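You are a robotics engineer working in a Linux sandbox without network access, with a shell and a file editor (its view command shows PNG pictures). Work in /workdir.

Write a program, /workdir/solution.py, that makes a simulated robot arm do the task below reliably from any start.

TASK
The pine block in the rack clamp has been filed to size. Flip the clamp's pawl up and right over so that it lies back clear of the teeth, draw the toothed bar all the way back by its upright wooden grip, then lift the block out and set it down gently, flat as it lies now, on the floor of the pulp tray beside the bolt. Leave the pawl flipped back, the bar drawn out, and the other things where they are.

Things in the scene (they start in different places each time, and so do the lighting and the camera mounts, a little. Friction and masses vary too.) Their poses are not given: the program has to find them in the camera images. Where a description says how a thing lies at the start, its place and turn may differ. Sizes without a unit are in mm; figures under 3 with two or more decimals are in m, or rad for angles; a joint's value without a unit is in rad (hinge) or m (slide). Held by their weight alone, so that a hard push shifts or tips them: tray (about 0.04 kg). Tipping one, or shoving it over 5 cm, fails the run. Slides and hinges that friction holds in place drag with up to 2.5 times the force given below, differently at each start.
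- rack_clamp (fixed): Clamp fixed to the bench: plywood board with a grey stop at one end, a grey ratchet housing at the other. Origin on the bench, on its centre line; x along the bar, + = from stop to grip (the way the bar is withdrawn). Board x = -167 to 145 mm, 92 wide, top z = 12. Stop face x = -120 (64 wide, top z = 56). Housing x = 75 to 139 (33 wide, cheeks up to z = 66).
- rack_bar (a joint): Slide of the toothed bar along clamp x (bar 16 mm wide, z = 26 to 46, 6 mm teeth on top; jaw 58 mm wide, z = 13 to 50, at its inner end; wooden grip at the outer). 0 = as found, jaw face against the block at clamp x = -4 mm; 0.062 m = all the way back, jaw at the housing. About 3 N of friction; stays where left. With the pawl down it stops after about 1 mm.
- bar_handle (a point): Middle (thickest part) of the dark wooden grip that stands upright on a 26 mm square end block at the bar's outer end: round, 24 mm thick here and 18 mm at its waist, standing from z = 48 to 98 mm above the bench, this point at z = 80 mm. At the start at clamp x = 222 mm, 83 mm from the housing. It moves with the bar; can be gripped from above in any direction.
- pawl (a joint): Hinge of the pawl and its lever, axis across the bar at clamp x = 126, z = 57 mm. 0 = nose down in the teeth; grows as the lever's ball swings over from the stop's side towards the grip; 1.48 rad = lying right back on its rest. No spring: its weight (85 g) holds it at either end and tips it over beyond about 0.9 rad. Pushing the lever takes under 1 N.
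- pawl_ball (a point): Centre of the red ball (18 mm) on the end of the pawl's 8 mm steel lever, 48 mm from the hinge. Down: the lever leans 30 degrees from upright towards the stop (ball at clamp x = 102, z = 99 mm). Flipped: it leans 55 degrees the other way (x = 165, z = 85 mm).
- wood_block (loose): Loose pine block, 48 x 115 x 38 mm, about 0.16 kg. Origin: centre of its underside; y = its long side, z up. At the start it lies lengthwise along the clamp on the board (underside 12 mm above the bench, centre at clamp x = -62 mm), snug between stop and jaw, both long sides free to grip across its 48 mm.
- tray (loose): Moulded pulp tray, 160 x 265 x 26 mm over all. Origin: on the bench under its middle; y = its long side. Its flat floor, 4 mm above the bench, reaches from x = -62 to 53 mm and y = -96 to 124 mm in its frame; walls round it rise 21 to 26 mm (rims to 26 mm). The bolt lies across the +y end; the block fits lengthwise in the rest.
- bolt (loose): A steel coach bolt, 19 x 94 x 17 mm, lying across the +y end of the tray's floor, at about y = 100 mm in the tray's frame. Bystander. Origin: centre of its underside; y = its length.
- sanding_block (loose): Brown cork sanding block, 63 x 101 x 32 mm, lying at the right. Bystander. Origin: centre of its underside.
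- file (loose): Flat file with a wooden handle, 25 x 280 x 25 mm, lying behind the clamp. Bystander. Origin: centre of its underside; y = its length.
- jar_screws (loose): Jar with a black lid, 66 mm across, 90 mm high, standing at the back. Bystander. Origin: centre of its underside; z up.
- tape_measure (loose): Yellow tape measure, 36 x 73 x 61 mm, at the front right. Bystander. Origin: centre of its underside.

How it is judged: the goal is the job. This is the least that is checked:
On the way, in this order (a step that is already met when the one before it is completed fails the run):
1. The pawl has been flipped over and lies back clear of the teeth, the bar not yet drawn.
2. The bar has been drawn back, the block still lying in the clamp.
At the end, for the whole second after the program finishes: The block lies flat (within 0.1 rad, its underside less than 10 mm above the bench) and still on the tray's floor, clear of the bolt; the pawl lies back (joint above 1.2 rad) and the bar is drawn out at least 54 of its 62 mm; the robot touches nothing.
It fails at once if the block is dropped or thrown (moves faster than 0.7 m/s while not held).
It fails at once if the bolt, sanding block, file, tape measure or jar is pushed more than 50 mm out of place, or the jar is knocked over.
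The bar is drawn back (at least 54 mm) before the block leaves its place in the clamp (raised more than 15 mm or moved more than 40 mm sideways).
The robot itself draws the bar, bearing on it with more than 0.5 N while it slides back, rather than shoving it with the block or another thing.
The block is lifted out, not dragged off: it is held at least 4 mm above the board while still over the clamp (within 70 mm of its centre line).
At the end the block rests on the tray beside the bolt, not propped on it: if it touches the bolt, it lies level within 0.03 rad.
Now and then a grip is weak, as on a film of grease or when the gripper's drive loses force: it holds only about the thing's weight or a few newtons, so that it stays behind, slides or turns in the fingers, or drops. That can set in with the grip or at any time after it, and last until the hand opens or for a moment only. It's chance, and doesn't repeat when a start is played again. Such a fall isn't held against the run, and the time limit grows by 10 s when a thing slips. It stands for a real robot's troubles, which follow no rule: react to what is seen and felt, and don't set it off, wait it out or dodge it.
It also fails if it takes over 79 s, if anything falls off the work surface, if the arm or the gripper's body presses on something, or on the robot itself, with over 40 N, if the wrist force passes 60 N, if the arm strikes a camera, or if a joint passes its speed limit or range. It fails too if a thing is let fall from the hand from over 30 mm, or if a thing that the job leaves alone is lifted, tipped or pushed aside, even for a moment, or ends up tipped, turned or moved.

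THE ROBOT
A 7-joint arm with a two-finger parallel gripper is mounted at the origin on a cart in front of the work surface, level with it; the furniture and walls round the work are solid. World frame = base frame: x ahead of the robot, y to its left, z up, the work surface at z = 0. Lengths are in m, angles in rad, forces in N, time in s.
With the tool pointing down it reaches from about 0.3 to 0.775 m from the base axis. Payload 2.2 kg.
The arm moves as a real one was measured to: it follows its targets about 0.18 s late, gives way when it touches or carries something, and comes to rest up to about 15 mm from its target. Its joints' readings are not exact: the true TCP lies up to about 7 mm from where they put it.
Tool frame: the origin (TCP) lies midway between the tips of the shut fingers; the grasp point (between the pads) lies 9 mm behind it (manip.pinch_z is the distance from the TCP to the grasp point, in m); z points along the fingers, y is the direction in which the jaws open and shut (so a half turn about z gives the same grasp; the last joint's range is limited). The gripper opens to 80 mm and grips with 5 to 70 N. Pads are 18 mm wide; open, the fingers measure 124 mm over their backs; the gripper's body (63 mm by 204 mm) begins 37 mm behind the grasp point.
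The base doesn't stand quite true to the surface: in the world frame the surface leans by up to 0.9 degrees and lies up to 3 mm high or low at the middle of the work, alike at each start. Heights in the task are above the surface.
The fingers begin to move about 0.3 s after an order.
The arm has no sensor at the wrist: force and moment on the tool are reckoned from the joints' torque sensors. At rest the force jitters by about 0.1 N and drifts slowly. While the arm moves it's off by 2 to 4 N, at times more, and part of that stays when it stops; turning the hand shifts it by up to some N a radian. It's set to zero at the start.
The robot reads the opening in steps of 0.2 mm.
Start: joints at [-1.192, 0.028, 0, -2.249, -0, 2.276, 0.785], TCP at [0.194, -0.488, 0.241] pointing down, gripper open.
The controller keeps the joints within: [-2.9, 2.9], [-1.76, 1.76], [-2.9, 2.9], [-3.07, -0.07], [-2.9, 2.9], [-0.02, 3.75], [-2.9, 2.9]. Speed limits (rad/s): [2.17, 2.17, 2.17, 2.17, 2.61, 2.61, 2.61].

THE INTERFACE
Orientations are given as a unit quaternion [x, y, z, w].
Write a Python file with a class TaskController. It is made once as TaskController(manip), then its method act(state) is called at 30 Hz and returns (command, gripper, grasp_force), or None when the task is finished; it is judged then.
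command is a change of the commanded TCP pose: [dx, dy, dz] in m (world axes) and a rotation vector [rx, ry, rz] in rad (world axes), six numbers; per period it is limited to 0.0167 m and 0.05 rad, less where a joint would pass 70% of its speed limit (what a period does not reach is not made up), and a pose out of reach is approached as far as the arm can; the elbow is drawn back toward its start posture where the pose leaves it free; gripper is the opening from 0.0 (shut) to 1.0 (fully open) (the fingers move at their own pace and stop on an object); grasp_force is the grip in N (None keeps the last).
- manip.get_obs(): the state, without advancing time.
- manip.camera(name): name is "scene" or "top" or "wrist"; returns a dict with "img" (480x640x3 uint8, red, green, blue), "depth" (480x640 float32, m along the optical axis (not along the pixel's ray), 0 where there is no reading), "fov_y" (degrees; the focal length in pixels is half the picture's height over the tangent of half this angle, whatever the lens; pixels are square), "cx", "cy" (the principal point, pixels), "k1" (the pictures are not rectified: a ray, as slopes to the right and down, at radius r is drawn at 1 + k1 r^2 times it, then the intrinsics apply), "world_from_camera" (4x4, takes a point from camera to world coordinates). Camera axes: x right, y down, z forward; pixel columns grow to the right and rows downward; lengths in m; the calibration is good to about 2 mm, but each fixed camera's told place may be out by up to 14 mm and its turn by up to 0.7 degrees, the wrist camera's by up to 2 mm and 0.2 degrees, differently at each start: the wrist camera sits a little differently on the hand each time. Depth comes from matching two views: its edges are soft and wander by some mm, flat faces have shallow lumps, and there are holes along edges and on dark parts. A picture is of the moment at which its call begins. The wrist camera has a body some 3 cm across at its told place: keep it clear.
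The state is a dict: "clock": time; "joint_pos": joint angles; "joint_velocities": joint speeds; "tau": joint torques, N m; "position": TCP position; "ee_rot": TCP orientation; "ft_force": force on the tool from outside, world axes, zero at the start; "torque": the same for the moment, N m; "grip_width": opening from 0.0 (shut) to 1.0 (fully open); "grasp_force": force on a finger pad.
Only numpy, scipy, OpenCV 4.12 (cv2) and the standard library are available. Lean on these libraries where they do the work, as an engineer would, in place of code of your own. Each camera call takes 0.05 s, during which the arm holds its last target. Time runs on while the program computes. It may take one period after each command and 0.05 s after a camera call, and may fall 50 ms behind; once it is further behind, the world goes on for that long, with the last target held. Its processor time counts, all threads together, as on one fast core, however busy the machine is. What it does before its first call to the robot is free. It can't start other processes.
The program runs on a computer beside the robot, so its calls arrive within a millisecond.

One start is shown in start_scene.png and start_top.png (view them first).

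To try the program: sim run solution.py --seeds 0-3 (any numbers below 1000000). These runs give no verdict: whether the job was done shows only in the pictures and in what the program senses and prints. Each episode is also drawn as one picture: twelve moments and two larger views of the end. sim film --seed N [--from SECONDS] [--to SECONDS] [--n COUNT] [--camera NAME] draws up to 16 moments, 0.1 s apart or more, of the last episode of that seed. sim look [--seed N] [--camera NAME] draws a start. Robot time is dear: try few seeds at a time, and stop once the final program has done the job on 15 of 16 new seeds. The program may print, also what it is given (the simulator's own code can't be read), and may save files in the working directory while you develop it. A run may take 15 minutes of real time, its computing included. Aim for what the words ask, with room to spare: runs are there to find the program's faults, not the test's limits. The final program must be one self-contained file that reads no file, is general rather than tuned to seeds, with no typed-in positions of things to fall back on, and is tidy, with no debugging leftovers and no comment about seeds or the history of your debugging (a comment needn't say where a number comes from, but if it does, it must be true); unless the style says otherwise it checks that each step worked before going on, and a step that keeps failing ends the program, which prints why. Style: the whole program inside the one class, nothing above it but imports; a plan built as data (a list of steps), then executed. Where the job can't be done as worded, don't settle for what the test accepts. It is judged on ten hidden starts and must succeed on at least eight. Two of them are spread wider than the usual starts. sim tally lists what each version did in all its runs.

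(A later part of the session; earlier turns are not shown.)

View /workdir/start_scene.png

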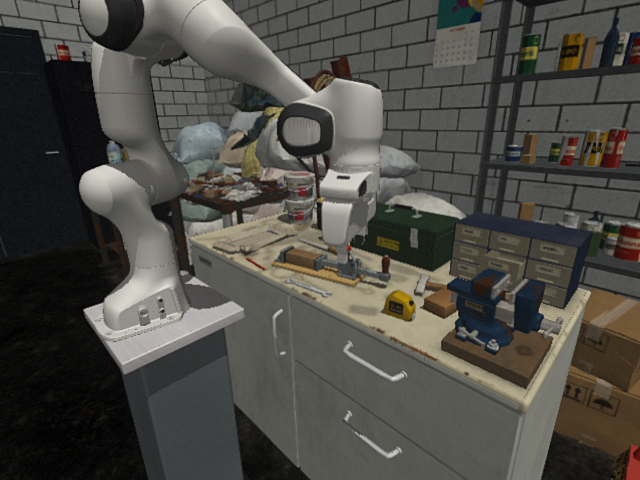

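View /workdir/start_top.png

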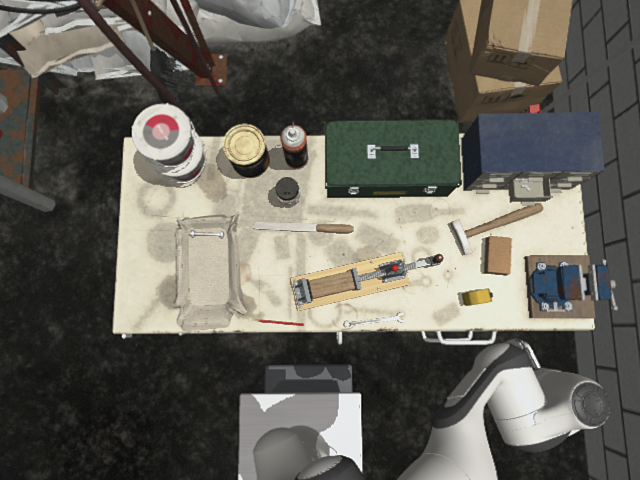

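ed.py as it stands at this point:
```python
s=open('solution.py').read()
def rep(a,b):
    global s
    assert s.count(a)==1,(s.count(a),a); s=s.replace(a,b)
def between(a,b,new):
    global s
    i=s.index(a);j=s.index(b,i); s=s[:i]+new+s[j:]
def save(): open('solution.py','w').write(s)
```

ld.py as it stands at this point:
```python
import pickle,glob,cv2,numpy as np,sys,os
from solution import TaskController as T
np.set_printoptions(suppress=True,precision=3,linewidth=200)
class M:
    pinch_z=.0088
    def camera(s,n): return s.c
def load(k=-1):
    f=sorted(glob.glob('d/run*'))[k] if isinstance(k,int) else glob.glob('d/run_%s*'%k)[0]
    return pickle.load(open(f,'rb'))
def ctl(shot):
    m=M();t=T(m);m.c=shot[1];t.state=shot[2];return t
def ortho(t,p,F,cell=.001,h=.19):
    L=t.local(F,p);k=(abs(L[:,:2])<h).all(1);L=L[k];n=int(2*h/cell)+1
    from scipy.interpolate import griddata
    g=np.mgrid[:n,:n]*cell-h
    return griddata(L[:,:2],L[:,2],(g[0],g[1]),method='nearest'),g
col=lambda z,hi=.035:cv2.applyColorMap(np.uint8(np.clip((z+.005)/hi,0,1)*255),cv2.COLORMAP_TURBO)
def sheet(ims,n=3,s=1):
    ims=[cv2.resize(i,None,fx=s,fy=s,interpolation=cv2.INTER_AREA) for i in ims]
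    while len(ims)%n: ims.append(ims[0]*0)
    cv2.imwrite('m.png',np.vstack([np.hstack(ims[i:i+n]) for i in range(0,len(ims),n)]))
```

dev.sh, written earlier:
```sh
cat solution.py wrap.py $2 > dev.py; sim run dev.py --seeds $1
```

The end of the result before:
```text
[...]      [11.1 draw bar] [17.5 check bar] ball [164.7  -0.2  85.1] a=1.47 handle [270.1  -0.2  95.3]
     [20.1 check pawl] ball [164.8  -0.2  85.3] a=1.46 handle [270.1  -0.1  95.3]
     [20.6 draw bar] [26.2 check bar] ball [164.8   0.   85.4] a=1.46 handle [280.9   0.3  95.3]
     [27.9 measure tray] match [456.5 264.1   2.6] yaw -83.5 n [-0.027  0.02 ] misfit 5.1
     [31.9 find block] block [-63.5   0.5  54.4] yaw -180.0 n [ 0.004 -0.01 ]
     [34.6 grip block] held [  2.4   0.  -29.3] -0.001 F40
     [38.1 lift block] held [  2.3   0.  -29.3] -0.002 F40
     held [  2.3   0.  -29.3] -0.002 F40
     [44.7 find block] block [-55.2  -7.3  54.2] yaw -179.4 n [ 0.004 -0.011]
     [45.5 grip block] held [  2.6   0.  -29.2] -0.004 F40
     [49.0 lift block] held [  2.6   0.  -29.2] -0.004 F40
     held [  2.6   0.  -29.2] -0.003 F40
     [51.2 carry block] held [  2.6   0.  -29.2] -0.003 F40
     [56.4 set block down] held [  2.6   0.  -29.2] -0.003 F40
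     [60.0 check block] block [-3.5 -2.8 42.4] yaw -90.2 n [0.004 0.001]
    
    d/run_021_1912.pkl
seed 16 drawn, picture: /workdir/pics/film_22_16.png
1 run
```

```bash
cd /workdir; cat solution.py; awk 'length>100' solution.py
```

```text
from collections import Counter, deque

import cv2
import numpy as np
from scipy import ndimage
from scipy.spatial import KDTree
from scipy.spatial.transform import Rotation


class TaskController:
    """Flips the clamp's pawl, draws its bar and moves the block to the tray.

    The top camera finds the clamp and the tray roughly. Whatever is touched is
    first measured with the wrist camera from close by, against the bench plane
    in the same picture, so that the arm's own errors largely cancel.

    Poses are 4x4 matrices, lengths are in m. The steps of the plan are
    generators that yield one arm command per control period.
    """

    class Fault(Exception):
        """A step did not have the effect it should have."""

    # Arm and gripper.
    RATE = 30
    LAG_PERIODS = 6
    SERVO_P, SERVO_I = 0.4, 0.11
    MAX_OPENING = 0.080
    FINGER_THICKNESS = 0.015
    BODY_HALF_SIZE, BODY_ABOVE_TCP = (0.032, 0.102), 0.046
    GRIP_FORCE = 40.0
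    BUMP_FORCE = 18.0
    LEAN = 0.26  # keeps the hand away from the tall things behind the clamp

    # Clamp, in its own frame.
    HINGE_X, HINGE_Z = 0.126, 0.057
    LEVER_DOWN = np.radians(-30)
    BALL_RADIUS = 0.009
    BALL_DOWN_X = 0.102
    HANDLE_X, HANDLE_Z, HANDLE_TOP = 0.222, 0.080, 0.098
    STROKE = 0.062
    CLAMP_BOXES = (  # x from, x to, half width, top
        (-0.167, 0.145, 0.046, 0.012),
        (0.000, 0.235, 0.008, 0.046),
        (-0.120, -0.004, 0.024, 0.050),
        (-0.004, 0.010, 0.029, 0.050),
        (-0.135, -0.120, 0.032, 0.056),
        (0.075, 0.139, 0.017, 0.066),
        (0.093, 0.111, 0.009, 0.105),
        (0.210, 0.234, 0.012, 0.098),
    )

    # The block's frame: middle of its top face, x along its length, z up.
    BLOCK_LENGTH, BLOCK_WIDTH, BLOCK_HEIGHT = 0.115, 0.048, 0.038
    CARRY_HEIGHT = 0.072  # of the underside
    BLOCK_IN_CLAMP = (-0.062, 0.0, 0.050)
    GRIP_DEPTH = 0.029  # puts the pads level with the centre of mass

    # Tray, in its own frame.
    FLOOR_X, FLOOR_Y, FLOOR_Z = (-0.062, 0.053), (-0.096, 0.124), 0.004
    BOLT_Y = 0.100
    SPOT = (-0.0045, -0.005)

    TRIES = 4

    def __init__(self, manip):
        self.manip = manip
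        self.plan = [
            # name, action, the step to go back to if it fails
            ("survey bench", self.survey_bench, "survey bench"),
            ("measure clamp", self.measure_clamp, "measure clamp"),
            ("flip pawl", self.flip_pawl, "flip pawl"),
            ("check pawl", self.check_pawl, "flip pawl"),
            ("draw bar", self.draw_bar, "check pawl"),
            ("check bar", self.check_bar, "check pawl"),
            ("measure tray", self.measure_tray, "measure tray"),
            ("find block", self.find_block, "find block"),
            ("grip block", self.grip_block, "find block"),
            ("lift block", self.lift_block, "find block"),
            ("carry block", self.carry_block, "measure tray"),
            ("set block down", self.set_block_down, "measure tray"),
            ("check block", self.check_block, "measure tray"),
        ]
        self.program = self.execute()
        self.state = None
        self.goal = None
        self.error = np.zeros(6)
        self.past_goals = deque(maxlen=self.LAG_PERIODS)
        self.forces = deque(maxlen=4)
        self.opening = self.MAX_OPENING
        self.rays = {}
        self.eye = self.bench = self.bench_colour = None
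        self.clamp = self.tray = self.block = self.handle = None
        self.surroundings = None
        self.held = None  # the block's pose in the tool frame, while it is held

    def act(self, state):
        self.state = state
        self.forces.append(np.array(state["ft_force"]))
        if self.goal is None:
            self.goal = self.tool()
        command = next(self.program, None)
        if command is None:
            return None
        return command, self.opening / self.MAX_OPENING, self.GRIP_FORCE

    def execute(self):
        names = [name for name, _, _ in self.plan]
        failures = Counter()
        index = 0
        while index < len(self.plan):
            name, action, fallback = self.plan[index]
            try:
                yield from action()
                index += 1
            except self.Fault as fault:
                failures[name] += 1
                print(f"{self.state['clock']:.1f} s: '{name}' failed: {fault}")
                yield from self.back_off()
                if failures[name] == self.TRIES:
                    print(f"Giving up: '{name}' failed {self.TRIES} times.")
                    return
                index = names.index(fallback)
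        print(f"{self.state['clock']:.1f} s: done.")

    def require(self, condition, complaint):
        if not condition:
            raise self.Fault(complaint)

    # ------------------------------------------------------------------ steps

    def survey_bench(self):
        yield self.step_to(self.goal)
        points, _, bench = self.look("top")
        yaws = np.radians(np.arange(0, 360, 5))
        area = bench @ self.pose(0.55), (0.30, 0.75), 0.005
        self.clamp, misfit = self.match(points, self.clamp_model, yaws, *area)
        self.require(misfit < 0.016, "no clamp in the top picture")
        self.tray, misfit = self.match(points, self.tray_model, yaws, *area)
        self.require(misfit < 0.009, "no tray in the top picture")
        self.block = self.clamp @ self.pose(*self.BLOCK_IN_CLAMP)

    def measure_tray(self):
        over = self.hand(self.tray @ self.pose(z=0.27, yaw=np.pi / 2))
        yield from self.move(over @ self.pose(0.05), speed=0.4, tolerance=0.01)
        points, colours, bench = self.look()
        turns = np.radians(np.arange(-9, 10, 1.5))
        not_block = ~self.wooden(colours) & (self.local(bench, points)[:, 2] < 0.03)
        tray, misfit = self.match(
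            points[not_block], self.tray_model, np.r_[turns, turns + np.pi],
            self.onto(bench, self.tray), (0.16, 0.23), 0.0025)
        self.require(misfit < 0.010, "the tray is not where it was last seen")
        self.tray = tray

    def measure_clamp(self):
        """The ball and the grip, both as found, give the clamp's axis."""
        ball, handle, bench = yield from self.inspect_clamp()
        axis = self.local(bench, handle) - self.local(bench, ball)
        self.require(
            abs(np.hypot(*axis[:2]) - (self.HANDLE_X - self.BALL_DOWN_X)) < 0.008,
            "the ball and the grip are not the right distance apart")
        x, y, _ = self.local(bench, ball)
        self.clamp = (bench @ self.pose(x, y, yaw=np.arctan2(axis[1], axis[0]))
                      @ self.pose(-self.BALL_DOWN_X))
        self.block = self.clamp @ self.pose(*self.BLOCK_IN_CLAMP)

    def flip_pawl(self):
        """Sweeps the ball past its tipping point with the back of a shut finger.
        The finger rises with the ball, or friction would wedge the lever."""
        def back_at(x, z):
            return self.at_clamp(x - self.FINGER_THICKNESS, z)

        start = self.BALL_DOWN_X - self.BALL_RADIUS - 0.011
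        self.opening = 0.0
        yield from self.move(back_at(start, 0.130), tolerance=0.006)
        yield from self.fingers(0.0)
        yield from self.approach(back_at(start, 0.080))
        yield from self.approach(back_at(self.HINGE_X - 0.012, 0.096), 0.05, tolerance=None)
        yield from self.approach(back_at(self.HINGE_X + 0.023, 0.095), 0.05, tolerance=0.005)
        yield from self.rise(0.135)

    def check_pawl(self):
        ball, self.handle, _ = yield from self.inspect_clamp()
        self.require(self.pawl_angle(ball) > 1.3, "the pawl does not lie back")

    def draw_bar(self):
        """Grips with the jaws along the bar, so that a finger bears on the grip."""
        x, y, _ = self.local(self.clamp, self.handle)
        gap = 0.042
        self.opening = gap
        yield from self.move(self.at_clamp(x, 0.120, y))
        yield from self.fingers(gap)
        z = self.HANDLE_Z - self.manip.pinch_z
        yield from self.approach(self.at_clamp(x, z, y))
        yield from self.fingers(0.0)
        self.require(0.017 < self.width() < 0.030, "the fingers missed the grip")
        beyond = self.at_clamp(self.HANDLE_X + self.STROKE + 0.050, z, y)
        yield from self.push(beyond, speed=0.04, limit=14.0)
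        yield from self.relax()
        yield from self.let_go()
        yield from self.rise(0.135)

    def check_bar(self):
        ball, handle, _ = yield from self.inspect_clamp()
        drawn = self.local(self.clamp, handle)[0] - self.HANDLE_X
        self.require(self.pawl_angle(ball) > 1.3, "the pawl has fallen back")
        self.require(drawn > self.STROKE - 0.006,
                     f"the bar is out by only {drawn * 1000:.0f} mm")

    def find_block(self):
        """Looks for the block where it was last known, then from higher up."""
        self.opening = self.MAX_OPENING
        above = self.hand(self.onto(self.clamp, self.block))
        for ahead, height in ((0.0, 0.16), (0.06, 0.30)):
            yield from self.move(above @ self.pose(ahead, z=-height), speed=0.35, tolerance=0.006)
            self.surroundings, colours, self.bench = self.look()
            block = self.detect_block(self.surroundings, colours, self.bench)
            if block is not None:
                self.block = block
                return
        raise self.Fault("the block is not in sight with a broad face up")

    def grip_block(self):
        grasp, gap = self.choose_grasp()
        self.opening = gap
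        yield from self.move(grasp @ self.pose(z=-0.055), tolerance=0.005)
        yield from self.fingers(gap)
        yield from self.approach(grasp, speed=0.07 if gap == self.MAX_OPENING else 0.035)
        yield from self.fingers(0.0)
        self.require(self.holding(), "the fingers missed the block")
        self.update_hold()

    def lift_block(self):
        """Lifts a little, then just high enough to clear the clamp's stop,
        and sees each time whether the block has stayed put in the fingers."""
        yield from self.move(self.pose(z=0.018) @ self.goal, speed=0.06)
        self.check_hold()
        level = self.onto(self.clamp, self.goal @ self.held)
        level = level @ self.pose(z=self.CARRY_HEIGHT + self.BLOCK_HEIGHT)
        if np.hypot(*(self.local(self.clamp, level[:3, 3]) - self.BLOCK_IN_CLAMP)[:2]) < 0.02:
            level[:3, 3] += 0.012 * self.clamp[:3, 0]  # so that it could go back past the stop
        yield from self.move(level @ np.linalg.inv(self.held), speed=0.15, tolerance=0.008)
        self.check_hold()

    def carry_block(self):
        """Crosses the stop and the tray's wall end on, so that a block that fell
        would be unlikely to roll over, and turns it only above the tray."""
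        over = self.goal.copy()
        over[:3, 3] += ((self.at_tray(self.CARRY_HEIGHT) - self.goal) @ self.held)[:3, 3]
        yield from self.move(over, speed=0.22, tolerance=None, bump=28.0)
        self.update_hold()
        yield from self.move(self.at_tray(0.044), tolerance=0.008, bump=28.0)

    def set_block_down(self):
        """Lowers the block level, however it now sits in the fingers, until it lands."""
        self.update_hold()
        yield from self.approach(self.at_tray(self.FLOOR_Z + 0.012), tolerance=0.005)
        landed = yield from self.push(self.at_tray(self.FLOOR_Z - 0.030), speed=0.025, limit=5.0)
        self.require(landed, "the block did not meet the tray's floor")
        yield from self.let_go()
        yield from self.rise(0.090)

    def check_block(self):
        yield from self.find_block()
        block = np.linalg.inv(self.onto(self.bench, self.tray)) @ self.block
        self.require(np.hypot(*block[:2, 2]) < 0.05
                     and abs(block[2, 3] - self.FLOOR_Z - self.BLOCK_HEIGHT) < 0.006,
                     "the block does not lie flat on the tray's floor")
        reach = np.abs(block[:2, :2]) @ (self.BLOCK_LENGTH / 2, self.BLOCK_WIDTH / 2)
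        self.require(np.all(block[:2, 3] - reach > (self.FLOOR_X[0], self.FLOOR_Y[0]))
                     and np.all(block[:2, 3] + reach < (self.FLOOR_X[1], self.BOLT_Y - 0.015)),
                     "the block is not on the free part of the tray's floor")

    def back_off(self):
        """After a fault: puts down what is still held, lets go and rises."""
        still_held = self.held is not None and self.holding()
        self.held = None
        yield from self.relax()
        if still_held:
            floor = self.pose(z=-self.goal[2, 3] - 0.03) @ self.goal
            yield from self.push(floor, speed=0.03, limit=5.0)
        yield from self.let_go()
        yield from self.rise(0.140)

    # -------------------------------------------------------- parts of steps

    def at_clamp(self, x, z, y=0.0):
        """Tool pose at a point of the clamp's frame, the jaws along the bar."""
        upright = self.hand(self.clamp @ self.pose(x, y, z, yaw=np.pi / 2))
        return upright @ self.pose(pitch=self.LEAN)

    def at_tray(self, z):
        """Tool pose that holds the block level over its spot, its underside at z."""
        top = self.tray @ self.pose(*self.SPOT, z + self.BLOCK_HEIGHT, yaw=np.pi / 2)
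        options = [top @ self.pose(yaw=yaw) @ np.linalg.inv(self.held) for yaw in (0, np.pi)]
        return max(options, key=self.wrist_comfort)

    def inspect_clamp(self):
        """Looks down on the pawl and the grip; returns both places and the bench."""
        view = self.at_clamp(0.195, 0.200) @ self.pose(-0.02)
        yield from self.move(view, speed=0.35, tolerance=0.005)
        points, colours, bench = self.look()
        inside = self.local(self.onto(bench, self.clamp), points)
        x, y, z = inside.T
        near = (np.abs(y) < 0.06) & (x > 0.04) & (x < 0.33) & (z > 0.07) & (z < 0.12)
        red = colours[:, 0] > 2.6 * colours[:, 1:].max(axis=1)
        ball = points[near & red & (x < self.HANDLE_X - 0.02)]
        self.require(len(ball) > 100, "the pawl's ball is not in sight")
        ball = np.median(ball, axis=0)
        sight = ball - self.eye
        ball += 0.7 * self.BALL_RADIUS * sight / np.linalg.norm(sight)
        crown = points[near & (np.abs(z - self.HANDLE_TOP) < 0.008) & (x > self.HINGE_X + 0.035)
                       & (np.linalg.norm(points - ball, axis=1) > 0.02)]
        self.require(len(crown) > 50, "the bar's grip is not in sight")
        densest = max(KDTree(crown).query_ball_point(crown, 0.014), key=len)
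        return ball, crown[densest].mean(axis=0), bench

    def pawl_angle(self, ball):
        x, _, z = self.local(self.clamp, ball)
        return np.arctan2(x - self.HINGE_X, z - self.HINGE_Z) - self.LEVER_DOWN

    def choose_grasp(self):
        """The deepest, most central and widest grasp with room for fingers and body.
        The hand follows a block that lies askew only part of the way."""
        level = self.onto(self.bench, self.block)
        tilt = Rotation.from_matrix(level[:3, :3].T @ self.block[:3, :3]).as_rotvec()
< truncated lines 327-380 >
        return abs(self.width() - self.BLOCK_WIDTH) < 0.006

    def force(self):
        return np.mean(self.forces, axis=0)

    def step_to(self, goal, servo=True):
        """The command for one period. With `servo`, while the goal moves slowly,
        it also corrects the arm's tracking error."""
        if self.held is not None:
            self.block = self.tool() @ self.held
            self.require(self.holding(), "the block has slipped out of the fingers")
        self.past_goals.append(self.goal)
        command = self.difference(goal, self.goal)
        recent = self.difference(goal, self.past_goals[0])
        cap = np.repeat([0.008, 0.015], 3)
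        error = np.clip(self.difference(self.past_goals[0], self.tool()), -cap, cap)
        if servo and np.linalg.norm(recent[:3]) < 0.02 and np.linalg.norm(recent[3:]) < 0.05:
            command += self.SERVO_P * (error - self.error) + self.SERVO_I * error
        self.error = error
        self.goal = goal
        return command

    def path(self, goal, speed, smooth=True):
        """Poses, one per period, along the straight way to the goal."""
        start, change = self.goal, self.difference(goal, self.goal)
        seconds = max(np.linalg.norm(change[:3]) / speed, np.linalg.norm(change[3:]) / 1.3)
        seconds = max(seconds * np.pi / 2, 0.4) if smooth else seconds
        for share in np.linspace(0, 1, int(seconds * self.RATE) + 2)[1:]:
            share = (1 - np.cos(np.pi * share)) / 2 if smooth else share
            pose = np.eye(4)
            pose[:3, :3] = Rotation.from_rotvec(share * change[3:]).as_matrix() @ start[:3, :3]
            pose[:3, 3] = start[:3, 3] + share * change[:3]
            yield pose

    def settle(self, tolerance):
        """Holds the goal until the arm has come to rest on it, for 1.5 s at most."""
        calm = 0
        for _ in range(round(1.5 * self.RATE)):
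            error = self.difference(self.goal, self.tool())
            close = (np.linalg.norm(error[:3]) < tolerance
                     and np.linalg.norm(error[3:]) < 0.005 + 4 * tolerance
                     and np.abs(self.state["joint_velocities"]).max() < 0.04)
            calm = calm + 1 if close else 0
            if calm == 3:
                return
            yield self.goal

    def move(self, goal, speed=0.25, tolerance=0.004, bump=np.inf):
        baseline = self.force()
        for poses in (self.path(goal, speed), self.settle(tolerance) if tolerance else ()):
            for pose in poses:
                self.require(np.linalg.norm(self.force() - baseline) < bump,
                             "the hand bumped into something")
                yield self.step_to(pose)

    def approach(self, goal, speed=0.08, tolerance=0.003):
        yield from self.move(goal, speed, tolerance, self.BUMP_FORCE)

    def rise(self, height):
        lift = max(height - self.goal[2, 3], 0.0)
        yield from self.move(self.pose(z=lift) @ self.goal, speed=0.15, tolerance=None)

    def push(self, goal, speed, limit):
        """Moves towards the goal until the hand is brought to a halt by a force
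        of `limit`. Says whether that happened."""
        way = goal[:3, 3] - self.goal[:3, 3]
        way /= np.linalg.norm(way)
        baseline = self.force()
        progress = deque(maxlen=5)
        for pose in [*self.path(goal, speed, smooth=False), *[goal] * 2 * self.LAG_PERIODS]:
            progress.append(self.state["position"] @ way)
            resistance = (baseline - self.force()) @ way
            if resistance > (limit if np.ptp(progress) < 0.0008 else limit + 8.0):
                return True
            yield self.step_to(pose, servo=False)
        return False

    def relax(self):
        """Takes the goal back to where the arm is, so that it stops pressing."""
        for pose in self.path(self.tool(), speed=0.2, smooth=False):
            yield self.step_to(pose, servo=False)

    def fingers(self, opening):
        """Orders an opening and waits until the fingers reach it or stop on something."""
        self.opening = opening
        widths = deque(maxlen=5)
        for period in range(2 * self.RATE):
            widths.append(self.width())
            stopped = period > 0.6 * self.RATE and np.ptp(widths) < 0.0005
            if stopped or abs(self.width() - opening) < 0.0015:
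                return
            yield self.step_to(self.goal, servo=False)

    # ------------------------------------------------------------- perception

    def cloud(self, name, hide_fingers=False):
        """World points and colours of a camera's pixels that have a depth."""
        shot = self.manip.camera(name)
        stride = 2 if name == "wrist" else 1
        depth = cv2.medianBlur(shot["depth"], 2 * stride + 1)[::stride, ::stride]
        if name not in self.rays:
            focal = shot["depth"].shape[0] / 2 / np.tan(np.radians(shot["fov_y"]) / 2)
            lens = np.array([[focal, 0, shot["cx"]], [0, focal, shot["cy"]], [0, 0, 1]])
            rows, columns = np.indices(depth.shape) * float(stride)
            slopes = cv2.undistortPoints(np.dstack([columns, rows]).reshape(-1, 1, 2),
                                         lens, np.array([shot["k1"], 0, 0, 0]))
            self.rays[name] = np.dstack([slopes.reshape(*depth.shape, 2), np.ones(depth.shape)])
        camera = np.array(shot["world_from_camera"])
        self.eye = camera[:3, 3]
        points = (self.rays[name] * depth[..., None]) @ camera[:3, :3].T + self.eye
        valid = depth > 0
        if hide_fingers:
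            offset = np.abs(self.local(self.tool() @ self.pose(z=-0.03), points))
            fingers = valid & np.all(offset < (0.03, 0.09, 0.045), axis=2)
            valid &= ~ndimage.maximum_filter(fingers, 13)
        colours = cv2.blur(shot["img"], (2 * stride - 1,) * 2)[::stride, ::stride]
        return points[valid], colours[valid].astype(float)

    def look(self, name="wrist"):
        """Points, colours and a frame that lies in the bench's surface."""
        points, colours = self.cloud(name, hide_fingers=name == "wrist")
        low = points[(np.abs(points[:, 2]) < 0.035) & (points[:, 0] > 0.25)]
        self.require(len(low) > 1000, "the bench is not in sight")
        tolerance = 0.0008 if name == "wrist" else 0.003
        centre, normal = self.fit_plane(low, tolerance, max_tilt=0.1, lowest=True)
        origin = np.array([0.0, 0.0, centre @ normal / normal[2]])
        on_bench = np.abs((points - centre) @ normal) < 0.002
        self.bench_colour = np.median(colours[on_bench], axis=0)
        return points, colours, self.frame(origin, normal, np.array([1.0, 0.0, 0.0]))

    @staticmethod
    def fit_plane(points, tolerance, max_tilt, lowest=False):
        """Centre and upward normal of the best supported plane within a tilt.
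        With `lowest`, points beneath a plane count against it."""
        sample = points[np.random.default_rng(0).integers(len(points), size=1200)]
        a, b, c = sample.reshape(3, -1, 3)
        normals = np.cross(b - a, c - a)
        normals *= np.sign(normals[:, 2:]) / (np.linalg.norm(normals, axis=1)[:, None] + 1e-12)
        distances = sample @ normals.T - np.sum(a * normals, axis=1)
        support = np.sum(np.abs(distances) < tolerance, axis=0)
        if lowest:
            support -= 2 * np.sum(distances < -1.5 * tolerance, axis=0)
        best = np.argmax(np.where(normals[:, 2] > np.cos(max_tilt), support, -np.inf))
        centre, normal = a[best], normals[best]
        for _ in range(3):
            inliers = points[np.abs((points - centre) @ normal) < tolerance]
            centre = inliers.mean(axis=0)
            normal = np.linalg.eigh(np.cov(inliers.T))[1][:, 0]
        return centre, normal * np.sign(normal[2])

    def match(self, points, model, yaws, frame, half_size, cell):
        """Fits a model of heights to the area round a frame on the bench.
        Returns the model's pose and the root mean square misfit."""
        inside = self.local(frame, points)
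        shape = tuple(np.ceil(2 * np.array(half_size) / cell).astype(int))
        cells = np.floor((inside[:, :2] + half_size) / cell).astype(int)
        keep = np.all((cells >= 0) & (cells < shape), axis=1)
        flat = np.ravel_multi_index(cells[keep].T, shape)
        count = np.bincount(flat, minlength=np.prod(shape)).reshape(shape)
        total = np.bincount(flat, np.clip(inside[keep, 2], -0.03, 0.12), np.prod(shape))
        nearest = ndimage.distance_transform_edt(
            count == 0, return_distances=False, return_indices=True)
        heights = (total.reshape(shape) / np.maximum(count, 1))[tuple(nearest)]
        reach = int(0.25 / cell)
        heights = np.pad(heights, reach, constant_values=-0.03).astype(np.float32)
        u, v = (np.indices((2 * reach + 1,) * 2) - reach) * cell
        fits = []
        for yaw in yaws:
            cos, sin = np.cos(yaw), np.sin(yaw)
            template, mask = model(cos * u + sin * v, cos * v - sin * u)
            template = cv2.blur(template.astype(np.float32), (3, 3))
            cost = cv2.matchTemplate(heights, template, cv2.TM_SQDIFF, mask=mask.astype(np.uint8))
            lowest, _, (column, row), _ = cv2.minMaxLoc(cost)
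            fits.append((lowest / mask.sum(), row, column, yaw))
        cost, row, column, yaw = min(fits)
        x, y = (np.array([row, column]) + 0.5) * cell - half_size
        return frame @ self.pose(x, y, yaw=yaw), np.sqrt(max(cost, 0.0))

    def clamp_model(self, x, y):
        """Heights of the clamp as found, and where they apply."""
        heights = np.zeros(x.shape)
        for low, high, half_width, top in self.CLAMP_BOXES:
            heights[(x > low) & (x < high) & (np.abs(y) < half_width)] = top
        return heights, (x > -0.175) & (x < 0.244) & (np.abs(y) < 0.05)

    def tray_model(self, x, y):
        """Heights of the tray with the bolt in it, and where they apply."""
        up_wall = np.max([self.FLOOR_X[0] - x, x - self.FLOOR_X[1],
                          (self.FLOOR_Y[0] - y) / 2, y - self.FLOOR_Y[1]], axis=0)
        heights = np.interp(up_wall, (0.0, 0.020, 0.026, 0.033), (self.FLOOR_Z, 0.024, 0.020, 0.0))
        heights[(np.abs(y - self.BOLT_Y) < 0.006) & (np.abs(x) < 0.047)] = 0.015
        return heights, up_wall < 0.036

    def wooden(self, colours):
        """Which colours are brown, judged against the bench to discount the light."""
        red, green, blue = (colours / self.bench_colour).T
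        return ((red > 1.2 * blue) & (red - blue > 0.04)
                & (red > 1.04 * green) & (red < 1.8 * green))

    def detect_block(self, points, colours, bench):
        """The pose of the wooden face of the block's size, or None."""
        height = self.local(bench, points)[:, 2]
        wood = points[self.wooden(colours) & (height > 0.02) & (height < 0.14)]
        if len(wood) < 200:
            return None
        cells = ((wood[:, :2] - wood[:, :2].min(axis=0)) / 0.003).astype(int)
        occupied = np.zeros(cells.max(axis=0) + 1, bool)
        occupied[tuple(cells.T)] = True
        labels = ndimage.label(occupied)[0][tuple(cells.T)]
        for label in np.flatnonzero(np.bincount(labels) > 200):
            patch = wood[labels == label]
            centre, normal = self.fit_plane(patch, 0.0015, max_tilt=1.1)
            plane = self.frame(centre, normal, np.array([1.0, 0.0, 0.0]))
            face = self.local(plane, patch)
            outline = self.solid_region(face[np.abs(face[:, 2]) < 0.002, :2], 0.002)
            if len(outline) < 100:
                continue
            variances, axes = np.linalg.eigh(np.cov(outline.T))
            width, length = np.sqrt(12 * variances)
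            if abs(length - self.BLOCK_LENGTH) < 0.015 and abs(width - self.BLOCK_WIDTH) < 0.005:
                return plane @ self.pose(*outline.mean(axis=0), yaw=np.arctan2(*axes[::-1, 1]))
        return None

    @staticmethod
    def solid_region(points, cell):
        """Centres of the grid cells that 2D points cover, less specks and slivers."""
        corner = points.min(axis=0) - 3 * cell
        cells = ((points - corner) / cell).astype(int)
        covered = np.zeros(cells.max(axis=0) + 4, bool)
        covered[tuple(cells.T)] = True
        covered = ndimage.binary_closing(covered, np.ones((2, 2)))
        covered = ndimage.binary_opening(ndimage.binary_fill_holes(covered), np.ones((4, 4)))
        return corner + (np.argwhere(covered) + 0.5) * cell

    def measure_held(self):
        """The block's pose in the tool frame, from the end that the wrist camera sees."""
        points, colours = self.cloud("wrist")
        upright = self.pose(pitch=np.pi) @ self.pose(yaw=np.pi)
        inside = self.local(self.tool() @ upright, points)
        x, y, z = inside.T
        top = inside[self.wooden(colours) & (np.abs(y) < 0.016)
                     & (x > 0.012) & (x < 0.10) & (z > 0.0) & (z < 0.07)]
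        self.require(len(top) > 200, "the block is not seen between the fingers")
        centre, normal = self.fit_plane(top, 0.001, max_tilt=0.9)
        face = self.frame(centre * (1, 0, 1), normal * (1, 0, 1), np.array([1.0, 0.0, 0.0]))
        along, _, off = self.local(face, top).T
        end = np.percentile(along[np.abs(off) < 0.002], 99.5)
        return upright @ face @ self.pose(end - self.BLOCK_LENGTH / 2)

    # --------------------------------------------------------------- geometry

    @staticmethod
    def pose(x=0.0, y=0.0, z=0.0, yaw=0.0, pitch=0.0):
        pose = np.eye(4)
        pose[:3, :3] = Rotation.from_euler("ZY", [yaw, pitch]).as_matrix()
        pose[:3, 3] = x, y, z
        return pose

    @staticmethod
    def frame(origin, normal, ahead):
        """The frame with z along the normal and x as near to `ahead` as can be."""
        z = normal / np.linalg.norm(normal)
        y = np.cross(z, ahead)
        y /= np.linalg.norm(y)
        pose = np.eye(4)
        pose[:3] = np.column_stack([np.cross(y, z), y, z, origin])
        return pose

    @staticmethod
    def local(frame, points):
        return (points - frame[:3, 3]) @ frame[:3, :3]

    @staticmethod
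    def difference(pose, start):
        turn = Rotation.from_matrix(pose[:3, :3] @ start[:3, :3].T)
        return np.r_[pose[:3, 3] - start[:3, 3], turn.as_rotvec()]

    def onto(self, bench, pose):
        """The pose laid flat onto the bench's plane."""
        normal = bench[:3, 2]
        origin = pose[:3, 3] - self.local(bench, pose[:3, 3])[2] * normal
        return self.frame(origin, normal, pose[:3, 0])

    @staticmethod
    def wrist_comfort(pose):
        """Highest for the tool's heading at which the last joint is in mid range."""
        return pose[0, 0] + pose[1, 0]

    def hand(self, frame):
        """Tool pose pointing down the frame's z axis, the jaws along its y axis."""
        down = frame @ self.pose(pitch=np.pi)
        return max(down, down @ self.pose(yaw=np.pi), key=self.wrist_comfort)
```

```bash
cd /workdir; python3 - <<'E'
from ed import *
import ed
i=ed.s.index("    def measure_tray");j=ed.s.index("    def measure_clamp");blk=ed.s[i:j]
rep(blk,"");rep("    def find_block",blk+"    def find_block")
rep("""    CARRY_HEIGHT = 0.072  # of the underside
""","")
rep("centre of mass\n","centre of mass\n    CARRY_HEIGHT = 0.072  # of the underside; the clamp's stop is 0.056 high\n")
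rep("""        area = bench @ self.pose(0.55), (0.30, 0.75), 0.005
""","""        area = bench @ self.pose(0.55), (0.30, 0.75), 0.005  # all in reach ahead of the robot
""")
save()
from ld import *
for f in sorted(glob.glob('d/run*'))[2:]:
    log,shots=pickle.load(open(f,'rb'));o=[]
    for sh in shots:
        if sh[0] in('measure clamp','check pawl'):
            t=ctl(sh);p,c,b=t.look();z=t.local(b,p)[:,2];r=c[:,0]/(c[:,1:].max(1)+1);k=(z>.07)&(z<.12)
            o.append((int((k&(r>2.6)).sum()),int((k&(r>3.5)).sum())))
    sh=[s for s in shots if s[0]=='find block'][0];t=ctl(sh);p,c,b=t.look();B=t.detect_block(p,c,b);L=t.local(B,p);k=(abs(L)<(.05,.02,.003)).all(1);q=c[k]/t.bench_colour
    print(f[6:9],o[:2],t.bench_colour,np.percentile(q[:,0]/q[:,2],[1,50]),np.percentile(q[:,0]/q[:,1],[1,50]),np.percentile(q[:,0]-q[:,2],1).round(3))
E
```

```text
003 [(342, 328), (262, 259)] [192. 179. 150.] [1.298 1.374] [1.127 1.159] 0.12
004 [(291, 279), (265, 259)] [193. 187. 165.] [1.282 1.374] [1.115 1.152] 0.092
005 [(339, 333), (264, 257)] [201. 191. 162.] [1.315 1.402] [1.138 1.167] 0.127
006 [(338, 332), (258, 243)] [206. 199. 175.] [1.308 1.397] [1.118 1.164] 0.107
007 [(294, 286), (259, 257)] [170. 164. 143.] [1.311 1.402] [1.138 1.169] 0.178
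008 [(311, 303), (269, 259)] [176. 174. 153.] [1.322 1.414] [1.145 1.177] 0.132
009 [(295, 289), (272, 267)] [215. 196. 163.] [1.308 1.399] [1.13  1.162] 0.116
010 [(326, 312), (280, 271)] [199. 191. 169.] [1.295 1.39 ] [1.124 1.161] 0.075
011 [(249, 163), (191, 9)] [182. 176. 154.] [1.318 1.395] [1.126 1.158] 0.136
012 [(350, 344), (269, 263)] [191. 188. 170.] [1.32  1.403] [1.136 1.165] 0.137
013 [(324, 316), (267, 262)] [183. 174. 148.] [1.314 1.394] [1.132 1.161] 0.139
014 [(290, 272), (258, 235)] [195. 191. 170.] [1.302 1.376] [1.13  1.161] 0.111
015 [(330, 318), (271, 262)] [169. 161. 142.] [1.312 1.397] [1.141 1.17 ] 0.18
016 [(295, 276), (254, 238)] [195. 191. 170.] [1.302 1.375] [1.13 1.16] 0.11
017 [(320, 302), (244, 92)] [192. 183. 161.] [1.302 1.376] [1.125 1.154] 0.125
018 [(278, 235), (248, 176)] [183. 177. 156.] [1.33  1.411] [1.139 1.168] 0.148
019 [(331, 324), (267, 261)] [169. 161. 142.] [1.314 1.397] [1.142 1.17 ] 0.177
020 [(330, 317), (273, 259)] [169. 161. 142.] [1.314 1.397] [1.14 1.17] 0.177
021 [(292, 285), (242, 172)] [201. 194. 170.] [1.313 1.386] [1.129 1.16 ] 0.098
```

```bash
cd /workdir; python3 - <<'E'
from ed import *
rep("""        red = colours[:, 0] > 2.6 * colours[:, 1:].max(axis=1)
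        ball = points[near & red & (x""","""        ball = points[near & self.reddish(colours) & (x""")
rep("    def wooden(self",'''    @staticmethod
    def reddish(colours):
        """Which colours are red rather than grey or brown."""
        red, green, blue = colours.T
        return (red > 1.8 * np.maximum(green, blue)) & (green - blue < 0.14 * red)

    def wooden(self''')
save()
E
python3 - <<'E'
from ld import *
for f in sorted(glob.glob('d/run*'))[2:]:
    log,shots=pickle.load(open(f,'rb'));o=[]
    for sh in shots:
        if sh[0] in('measure clamp','check pawl'):
            t=ctl(sh);p,c,b=t.look();z=t.local(b,p)[:,2];k=(z>.07)&(z<.12)&t.reddish(c);P=p[k]
            o.append((int(k.sum()),int((np.linalg.norm(P-np.median(P,0),axis=1)>.02).sum()),np.percentile((c[k,1]-c[k,2])/c[k,0],90).round(2).item()))
    print(f[6:9],o[:2])
E
sim run solution.py --seeds 100-107
```

```text
003 [(352, 8, 0.06), (271, 0, 0.08)]
004 [(303, 2, 0.06), (269, 9, 0.07)]
005 [(348, 23, 0.05), (280, 6, 0.05)]
006 [(349, 5, 0.05), (272, 3, 0.06)]
007 [(303, 5, 0.05), (268, 2, 0.05)]
008 [(321, 11, 0.05), (277, 0, 0.05)]
009 [(304, 9, 0.07), (281, 4, 0.06)]
010 [(332, 6, 0.06), (284, 3, 0.05)]
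011 [(283, 3, 0.11), (260, 1, 0.07)]
012 [(359, 14, 0.04), (274, 4, 0.05)]
013 [(338, 9, 0.05), (283, 2, 0.06)]
014 [(308, 13, 0.07), (269, 0, 0.06)]
015 [(347, 8, 0.05), (280, 4, 0.06)]
016 [(314, 7, 0.08), (273, 0, 0.06)]
017 [(329, 12, 0.06), (266, 2, 0.06)]
018 [(303, 4, 0.09), (272, 0, 0.06)]
019 [(340, 19, 0.05), (281, 3, 0.06)]
020 [(341, 9, 0.06), (285, 2, 0.06)]
021 [(303, 10, 0.07), (259, 1, 0.07)]
seed 100: ran (47.55 s, 0.85 s of it while the program computed)
  peaks (forces smoothed over 0.04 s; joint_speed as a share of its limit): {'wrist_N': 19.19, 'joint_speed': 0.68}
  printed:
    46.2 s: done.
seed 101: ran (45.03 s, 0.83 s of it while the program computed)
  peaks (forces smoothed over 0.04 s; joint_speed as a share of its limit): {'wrist_N': 20.56, 'joint_speed': 0.63}
  printed:
    43.7 s: done.
seed 102: ran (47.79 s, 0.86 s of it while the program computed)
  peaks (forces smoothed over 0.04 s; joint_speed as a share of its limit): {'wrist_N': 16.4, 'joint_speed': 0.65}
  printed:
    46.4 s: done.
seed 103: ran (45.23 s, 0.83 s of it while the program computed)
  peaks (forces smoothed over 0.04 s; joint_speed as a share of its limit): {'wrist_N': 18.64, 'joint_speed': 0.62}
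  printed:
    43.9 s: done.
seed 104: ran (43.44 s, 0.78 s of it while the program computed)
  peaks (forces smoothed over 0.04 s; joint_speed as a share of its limit): {'wrist_N': 19.08, 'joint_speed': 0.67}
  printed:
    42.1 s: done.
seed 105: ran (44.64 s, 0.81 s of it while the program computed)
  peaks (forces smoothed over 0.04 s; joint_speed as a share of its limit): {'wrist_N': 17.03, 'joint_speed': 0.57}
  printed:
    43.3 s: done.
seed 106: ran (47.39 s, 0.82 s of it while the program computed)
  peaks (forces smoothed over 0.04 s; joint_speed as a share of its limit): {'wrist_N': 15.0, 'joint_speed': 0.59}
  printed:
    46.0 s: done.
seed 107: ran (45.58 s, 0.82 s of it while the program computed)
  peaks (forces smoothed over 0.04 s; joint_speed as a share of its limit): {'wrist_N': 19.04, 'joint_speed': 0.64}
  printed:
    44.2 s: done.
seed 100 drawn, picture: /workdir/pics/film_30_100.png
seed 101 drawn, picture: /workdir/pics/film_30_101.png
seed 102 drawn, picture: /workdir/pics/film_30_102.png
seed 103 drawn, picture: /workdir/pics/film_30_103.png
seed 104 drawn, picture: /workdir/pics/film_30_104.png
seed 105 drawn, picture: /workdir/pics/film_30_105.png
seed 106 drawn, picture: /workdir/pics/film_30_106.png
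seed 107 drawn, picture: /workdir/pics/film_30_107.png
8 run
```

```bash
cd /workdir; sim run solution.py --seeds 108-115; python3 - <<'E'
import cv2,glob,numpy as np
for name,r in(('m.png',range(100,108)),('m2.png',range(108,116))):
    ims=[]
    for s in r:
        im=cv2.imread(glob.glob(f'pics/film_*_{s}.png')[0])[675:]
        ims.append(np.hstack([cv2.resize(im[:,:600],(360,270),interpolation=cv2.INTER_AREA),im[90:360,660:1200]]))
    cv2.imwrite(name,np.vstack([np.hstack(ims[i:i+2]) for i in range(0,8,2)]))
E
sim tally
```

View /workdir/m.png

View /workdir/m2.png

```text
seed 108: ran (47.1 s, 0.83 s of it while the program computed)
  peaks (forces smoothed over 0.04 s; joint_speed as a share of its limit): {'wrist_N': 17.7, 'joint_speed': 0.61}
  printed:
    45.8 s: done.
seed 109: ran (43.58 s, 0.85 s of it while the program computed)
  peaks (forces smoothed over 0.04 s; joint_speed as a share of its limit): {'wrist_N': 14.95, 'joint_speed': 0.66}
  printed:
    42.2 s: done.
seed 110: ran (44.82 s, 0.82 s of it while the program computed)
  peaks (forces smoothed over 0.04 s; joint_speed as a share of its limit): {'wrist_N': 17.72, 'joint_speed': 0.57}
  printed:
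    43.5 s: done.
seed 111: ran (44.28 s, 0.88 s of it while the program computed)
  peaks (forces smoothed over 0.04 s; joint_speed as a share of its limit): {'wrist_N': 18.69, 'joint_speed': 0.63}
  printed:
    42.9 s: done.
seed 112: ran (45.98 s, 0.82 s of it while the program computed)
  peaks (forces smoothed over 0.04 s; joint_speed as a share of its limit): {'wrist_N': 16.2, 'joint_speed': 0.65}
  printed:
    44.6 s: done.
seed 113: ran (45.24 s, 0.84 s of it while the program computed)
  peaks (forces smoothed over 0.04 s; joint_speed as a share of its limit): {'wrist_N': 19.54, 'joint_speed': 0.66}
  printed:
    43.9 s: done.
seed 114: ran (45.31 s, 0.84 s of it while the program computed)
  peaks (forces smoothed over 0.04 s; joint_speed as a share of its limit): {'wrist_N': 18.49, 'joint_speed': 0.66}
  printed:
    44.0 s: done.
seed 115: ran (45.24 s, 0.84 s of it while the program computed)
  peaks (forces smoothed over 0.04 s; joint_speed as a share of its limit): {'wrist_N': 20.26, 'joint_speed': 0.59}
  printed:
    43.9 s: done.
seed 108 drawn, picture: /workdir/pics/film_38_108.png
seed 109 drawn, picture: /workdir/pics/film_38_109.png
seed 110 drawn, picture: /workdir/pics/film_38_110.png
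seed 111 drawn, picture: /workdir/pics/film_38_111.png
seed 112 drawn, picture: /workdir/pics/film_38_112.png
seed 113 drawn, picture: /workdir/pics/film_38_113.png
seed 114 drawn, picture: /workdir/pics/film_38_114.png
seed 115 drawn, picture: /workdir/pics/film_38_115.png
8 run
version 1, probe.py: 1 runs, on seeds 0; peak wrist force 1 N, highest fall 0 mm, largest shift of a thing to be left alone 0 mm
version 2, dev.py: 1 runs, on seeds 0; peak wrist force 3 N, highest fall 0 mm, largest shift of a thing to be left alone 0 mm
version 3, dev.py: 1 runs, on seeds 0; peak wrist force 22 N, highest fall 0 mm, largest shift of a thing to be left alone 0 mm
version 4, dev.py: 1 runs, on seeds 1; peak wrist force 18 N, highest fall 0 mm, largest shift of a thing to be left alone 0 mm
version 5, dev.py: 4 runs, on seeds 2-5; peak wrist force 20 N, highest fall 0 mm, largest shift of a thing to be left alone 0 mm
version 6, dev.py: 4 runs, on seeds 6-9; peak wrist force 19 N, highest fall 48 mm, largest shift of a thing to be left alone 3 mm
version 7, dev.py: 4 runs, on seeds 10-13; peak wrist force 19 N, highest fall 36 mm, largest shift of a thing to be left alone 10 mm
version 8, dev.py: 4 runs, on seeds 11,13-15; peak wrist force 20 N, highest fall 35 mm, largest shift of a thing to be left alone 8 mm
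version 9, dev.py: 1 runs, on seeds 11; peak wrist force 18 N, highest fall 5 mm, largest shift of a thing to be left alone 0 mm
version 10, dev.py: 1 runs, on seeds 16; peak wrist force 15 N, highest fall 0 mm, largest shift of a thing to be left alone 0 mm
version 11, solution.py as it stands: 16 runs, on seeds 100-115; peak wrist force 21 N, highest fall 0 mm, largest shift of a thing to be left alone 1 mm
```

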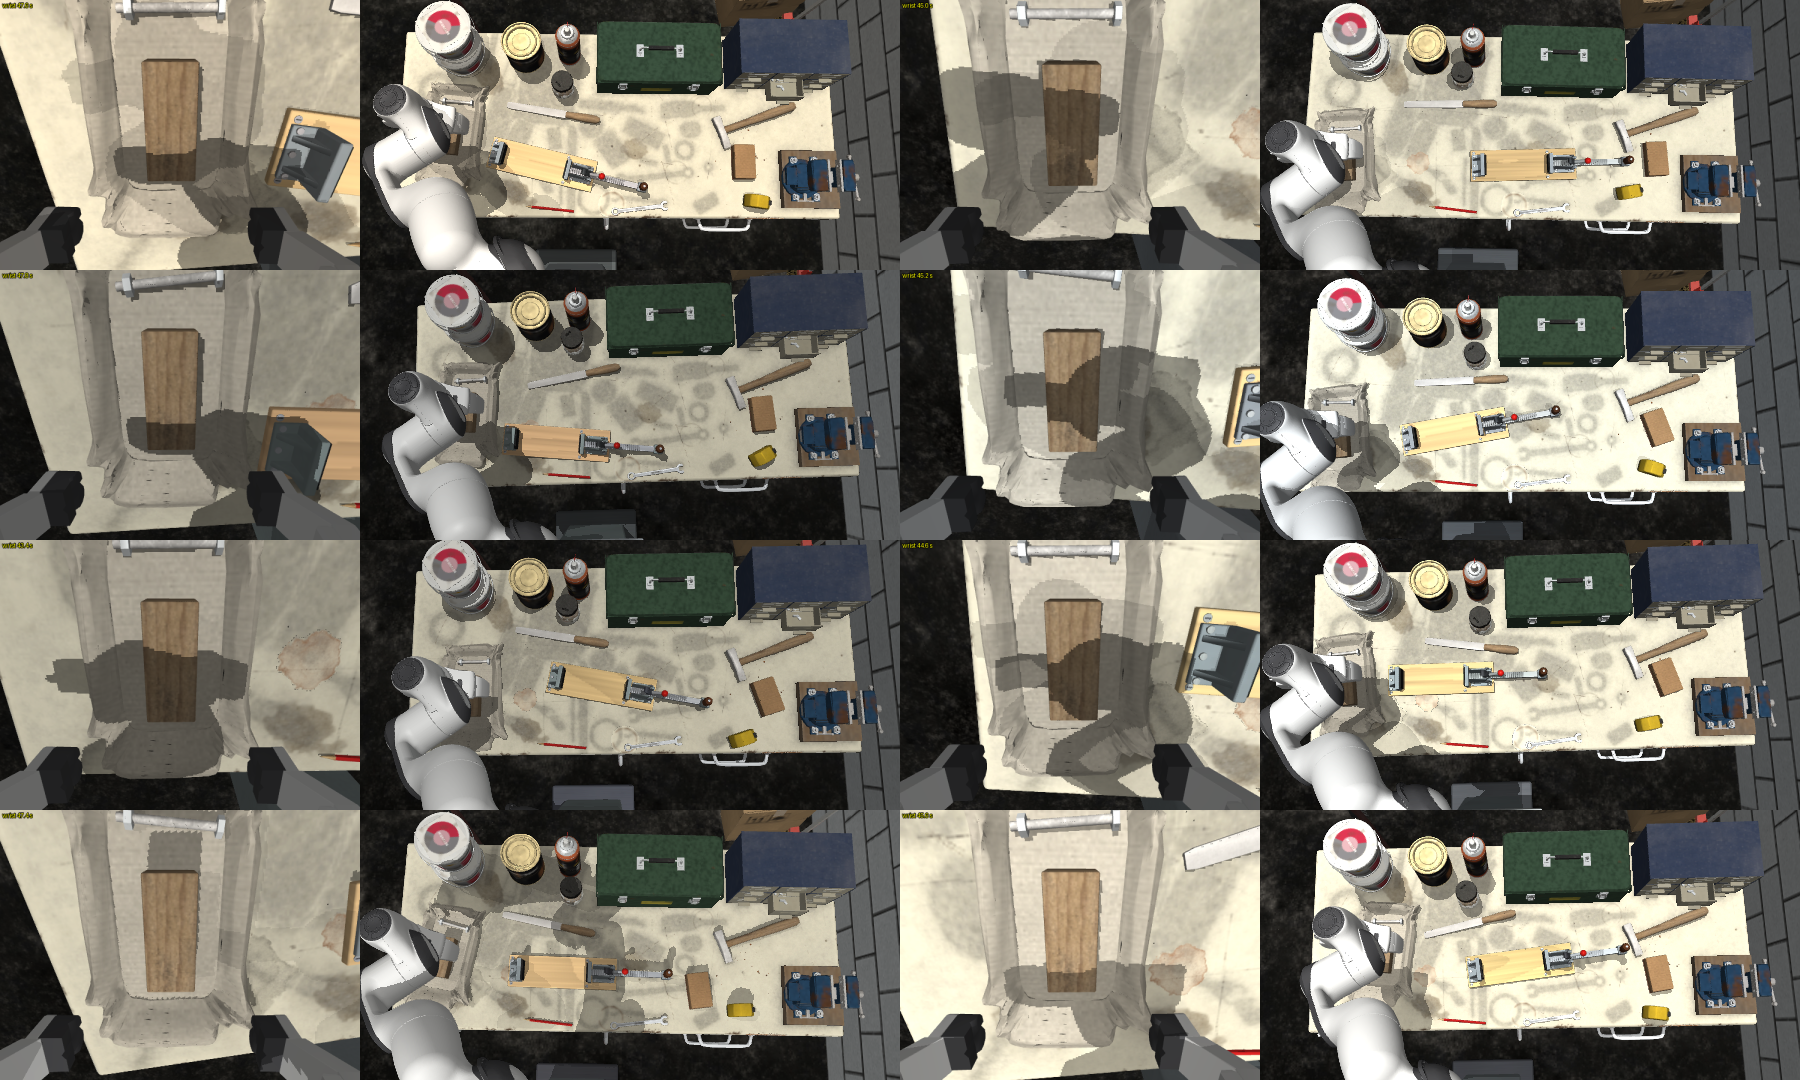

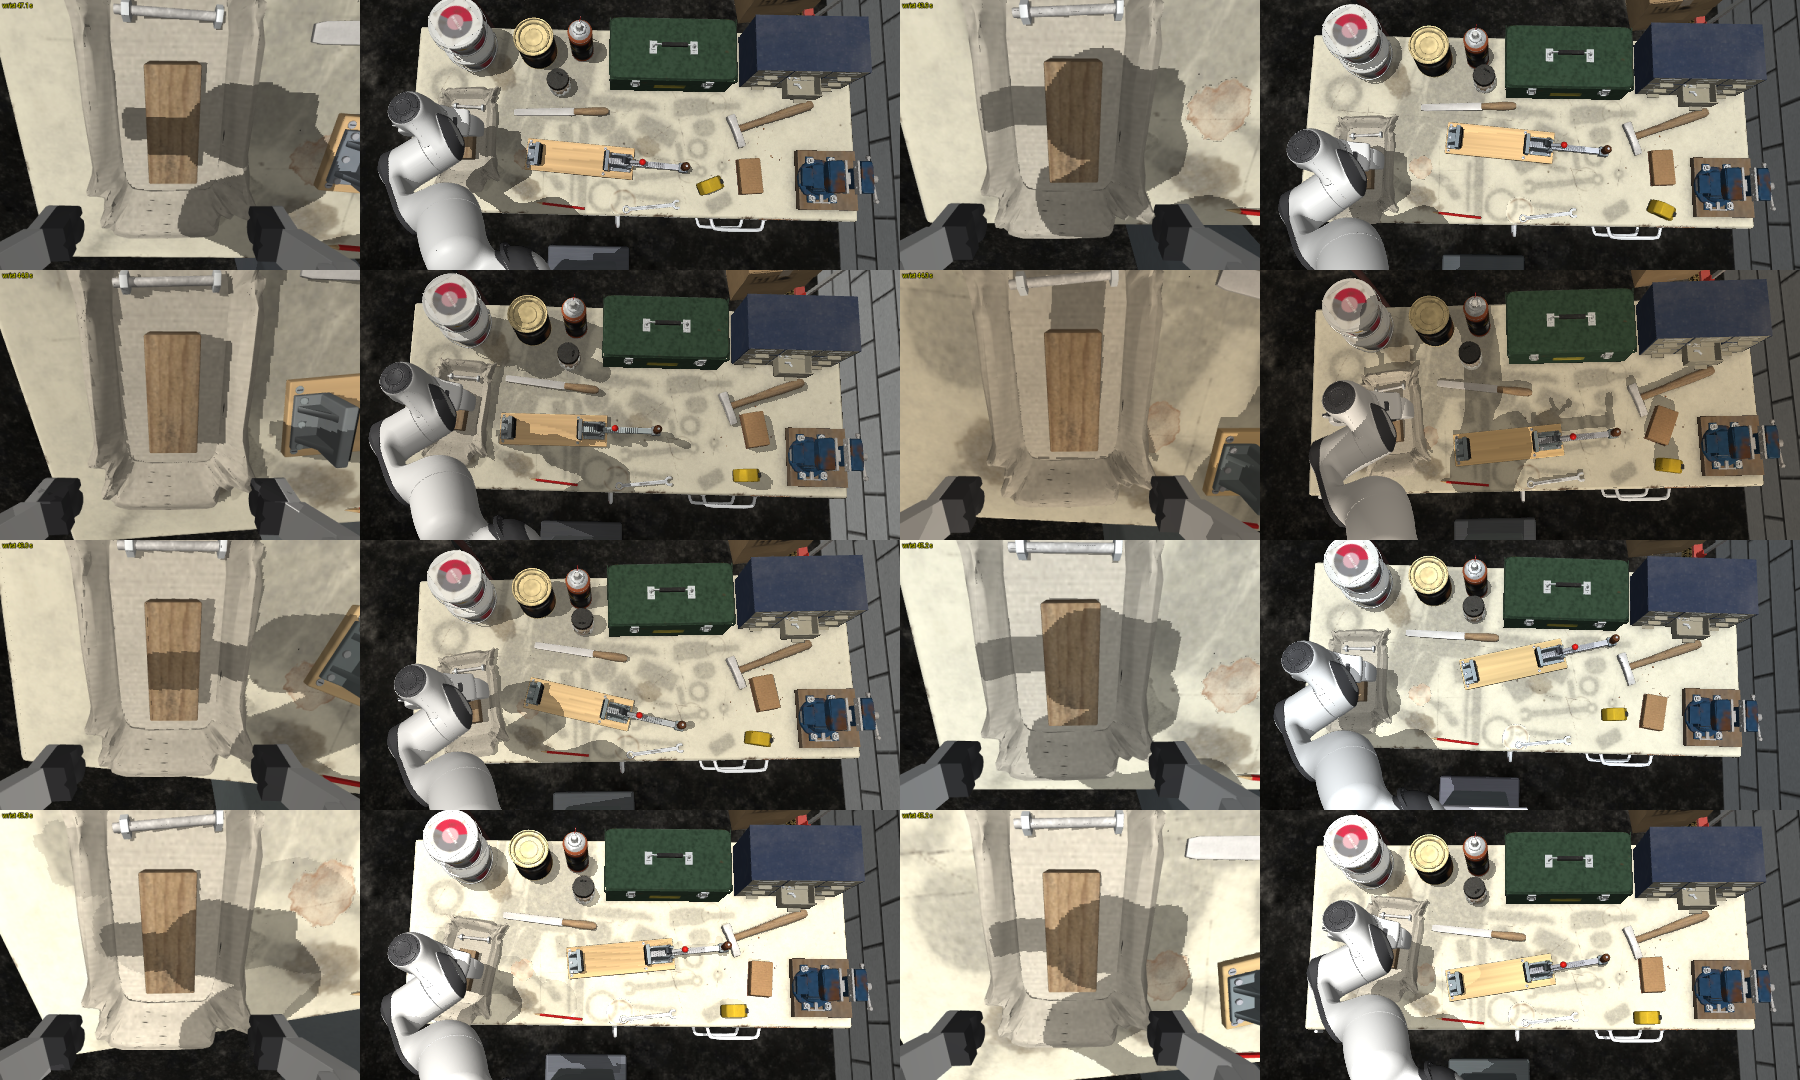

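```bash
cd /workdir; rm -rf d __pycache__ probe.py dev.py dev.sh wrap.py inj.py inj2.py a.py v.py ld.py ed.py tr.py off.py m.png m2.png; ls
```

```text
pics
solution.py
start_scene.png
start_top.png
```

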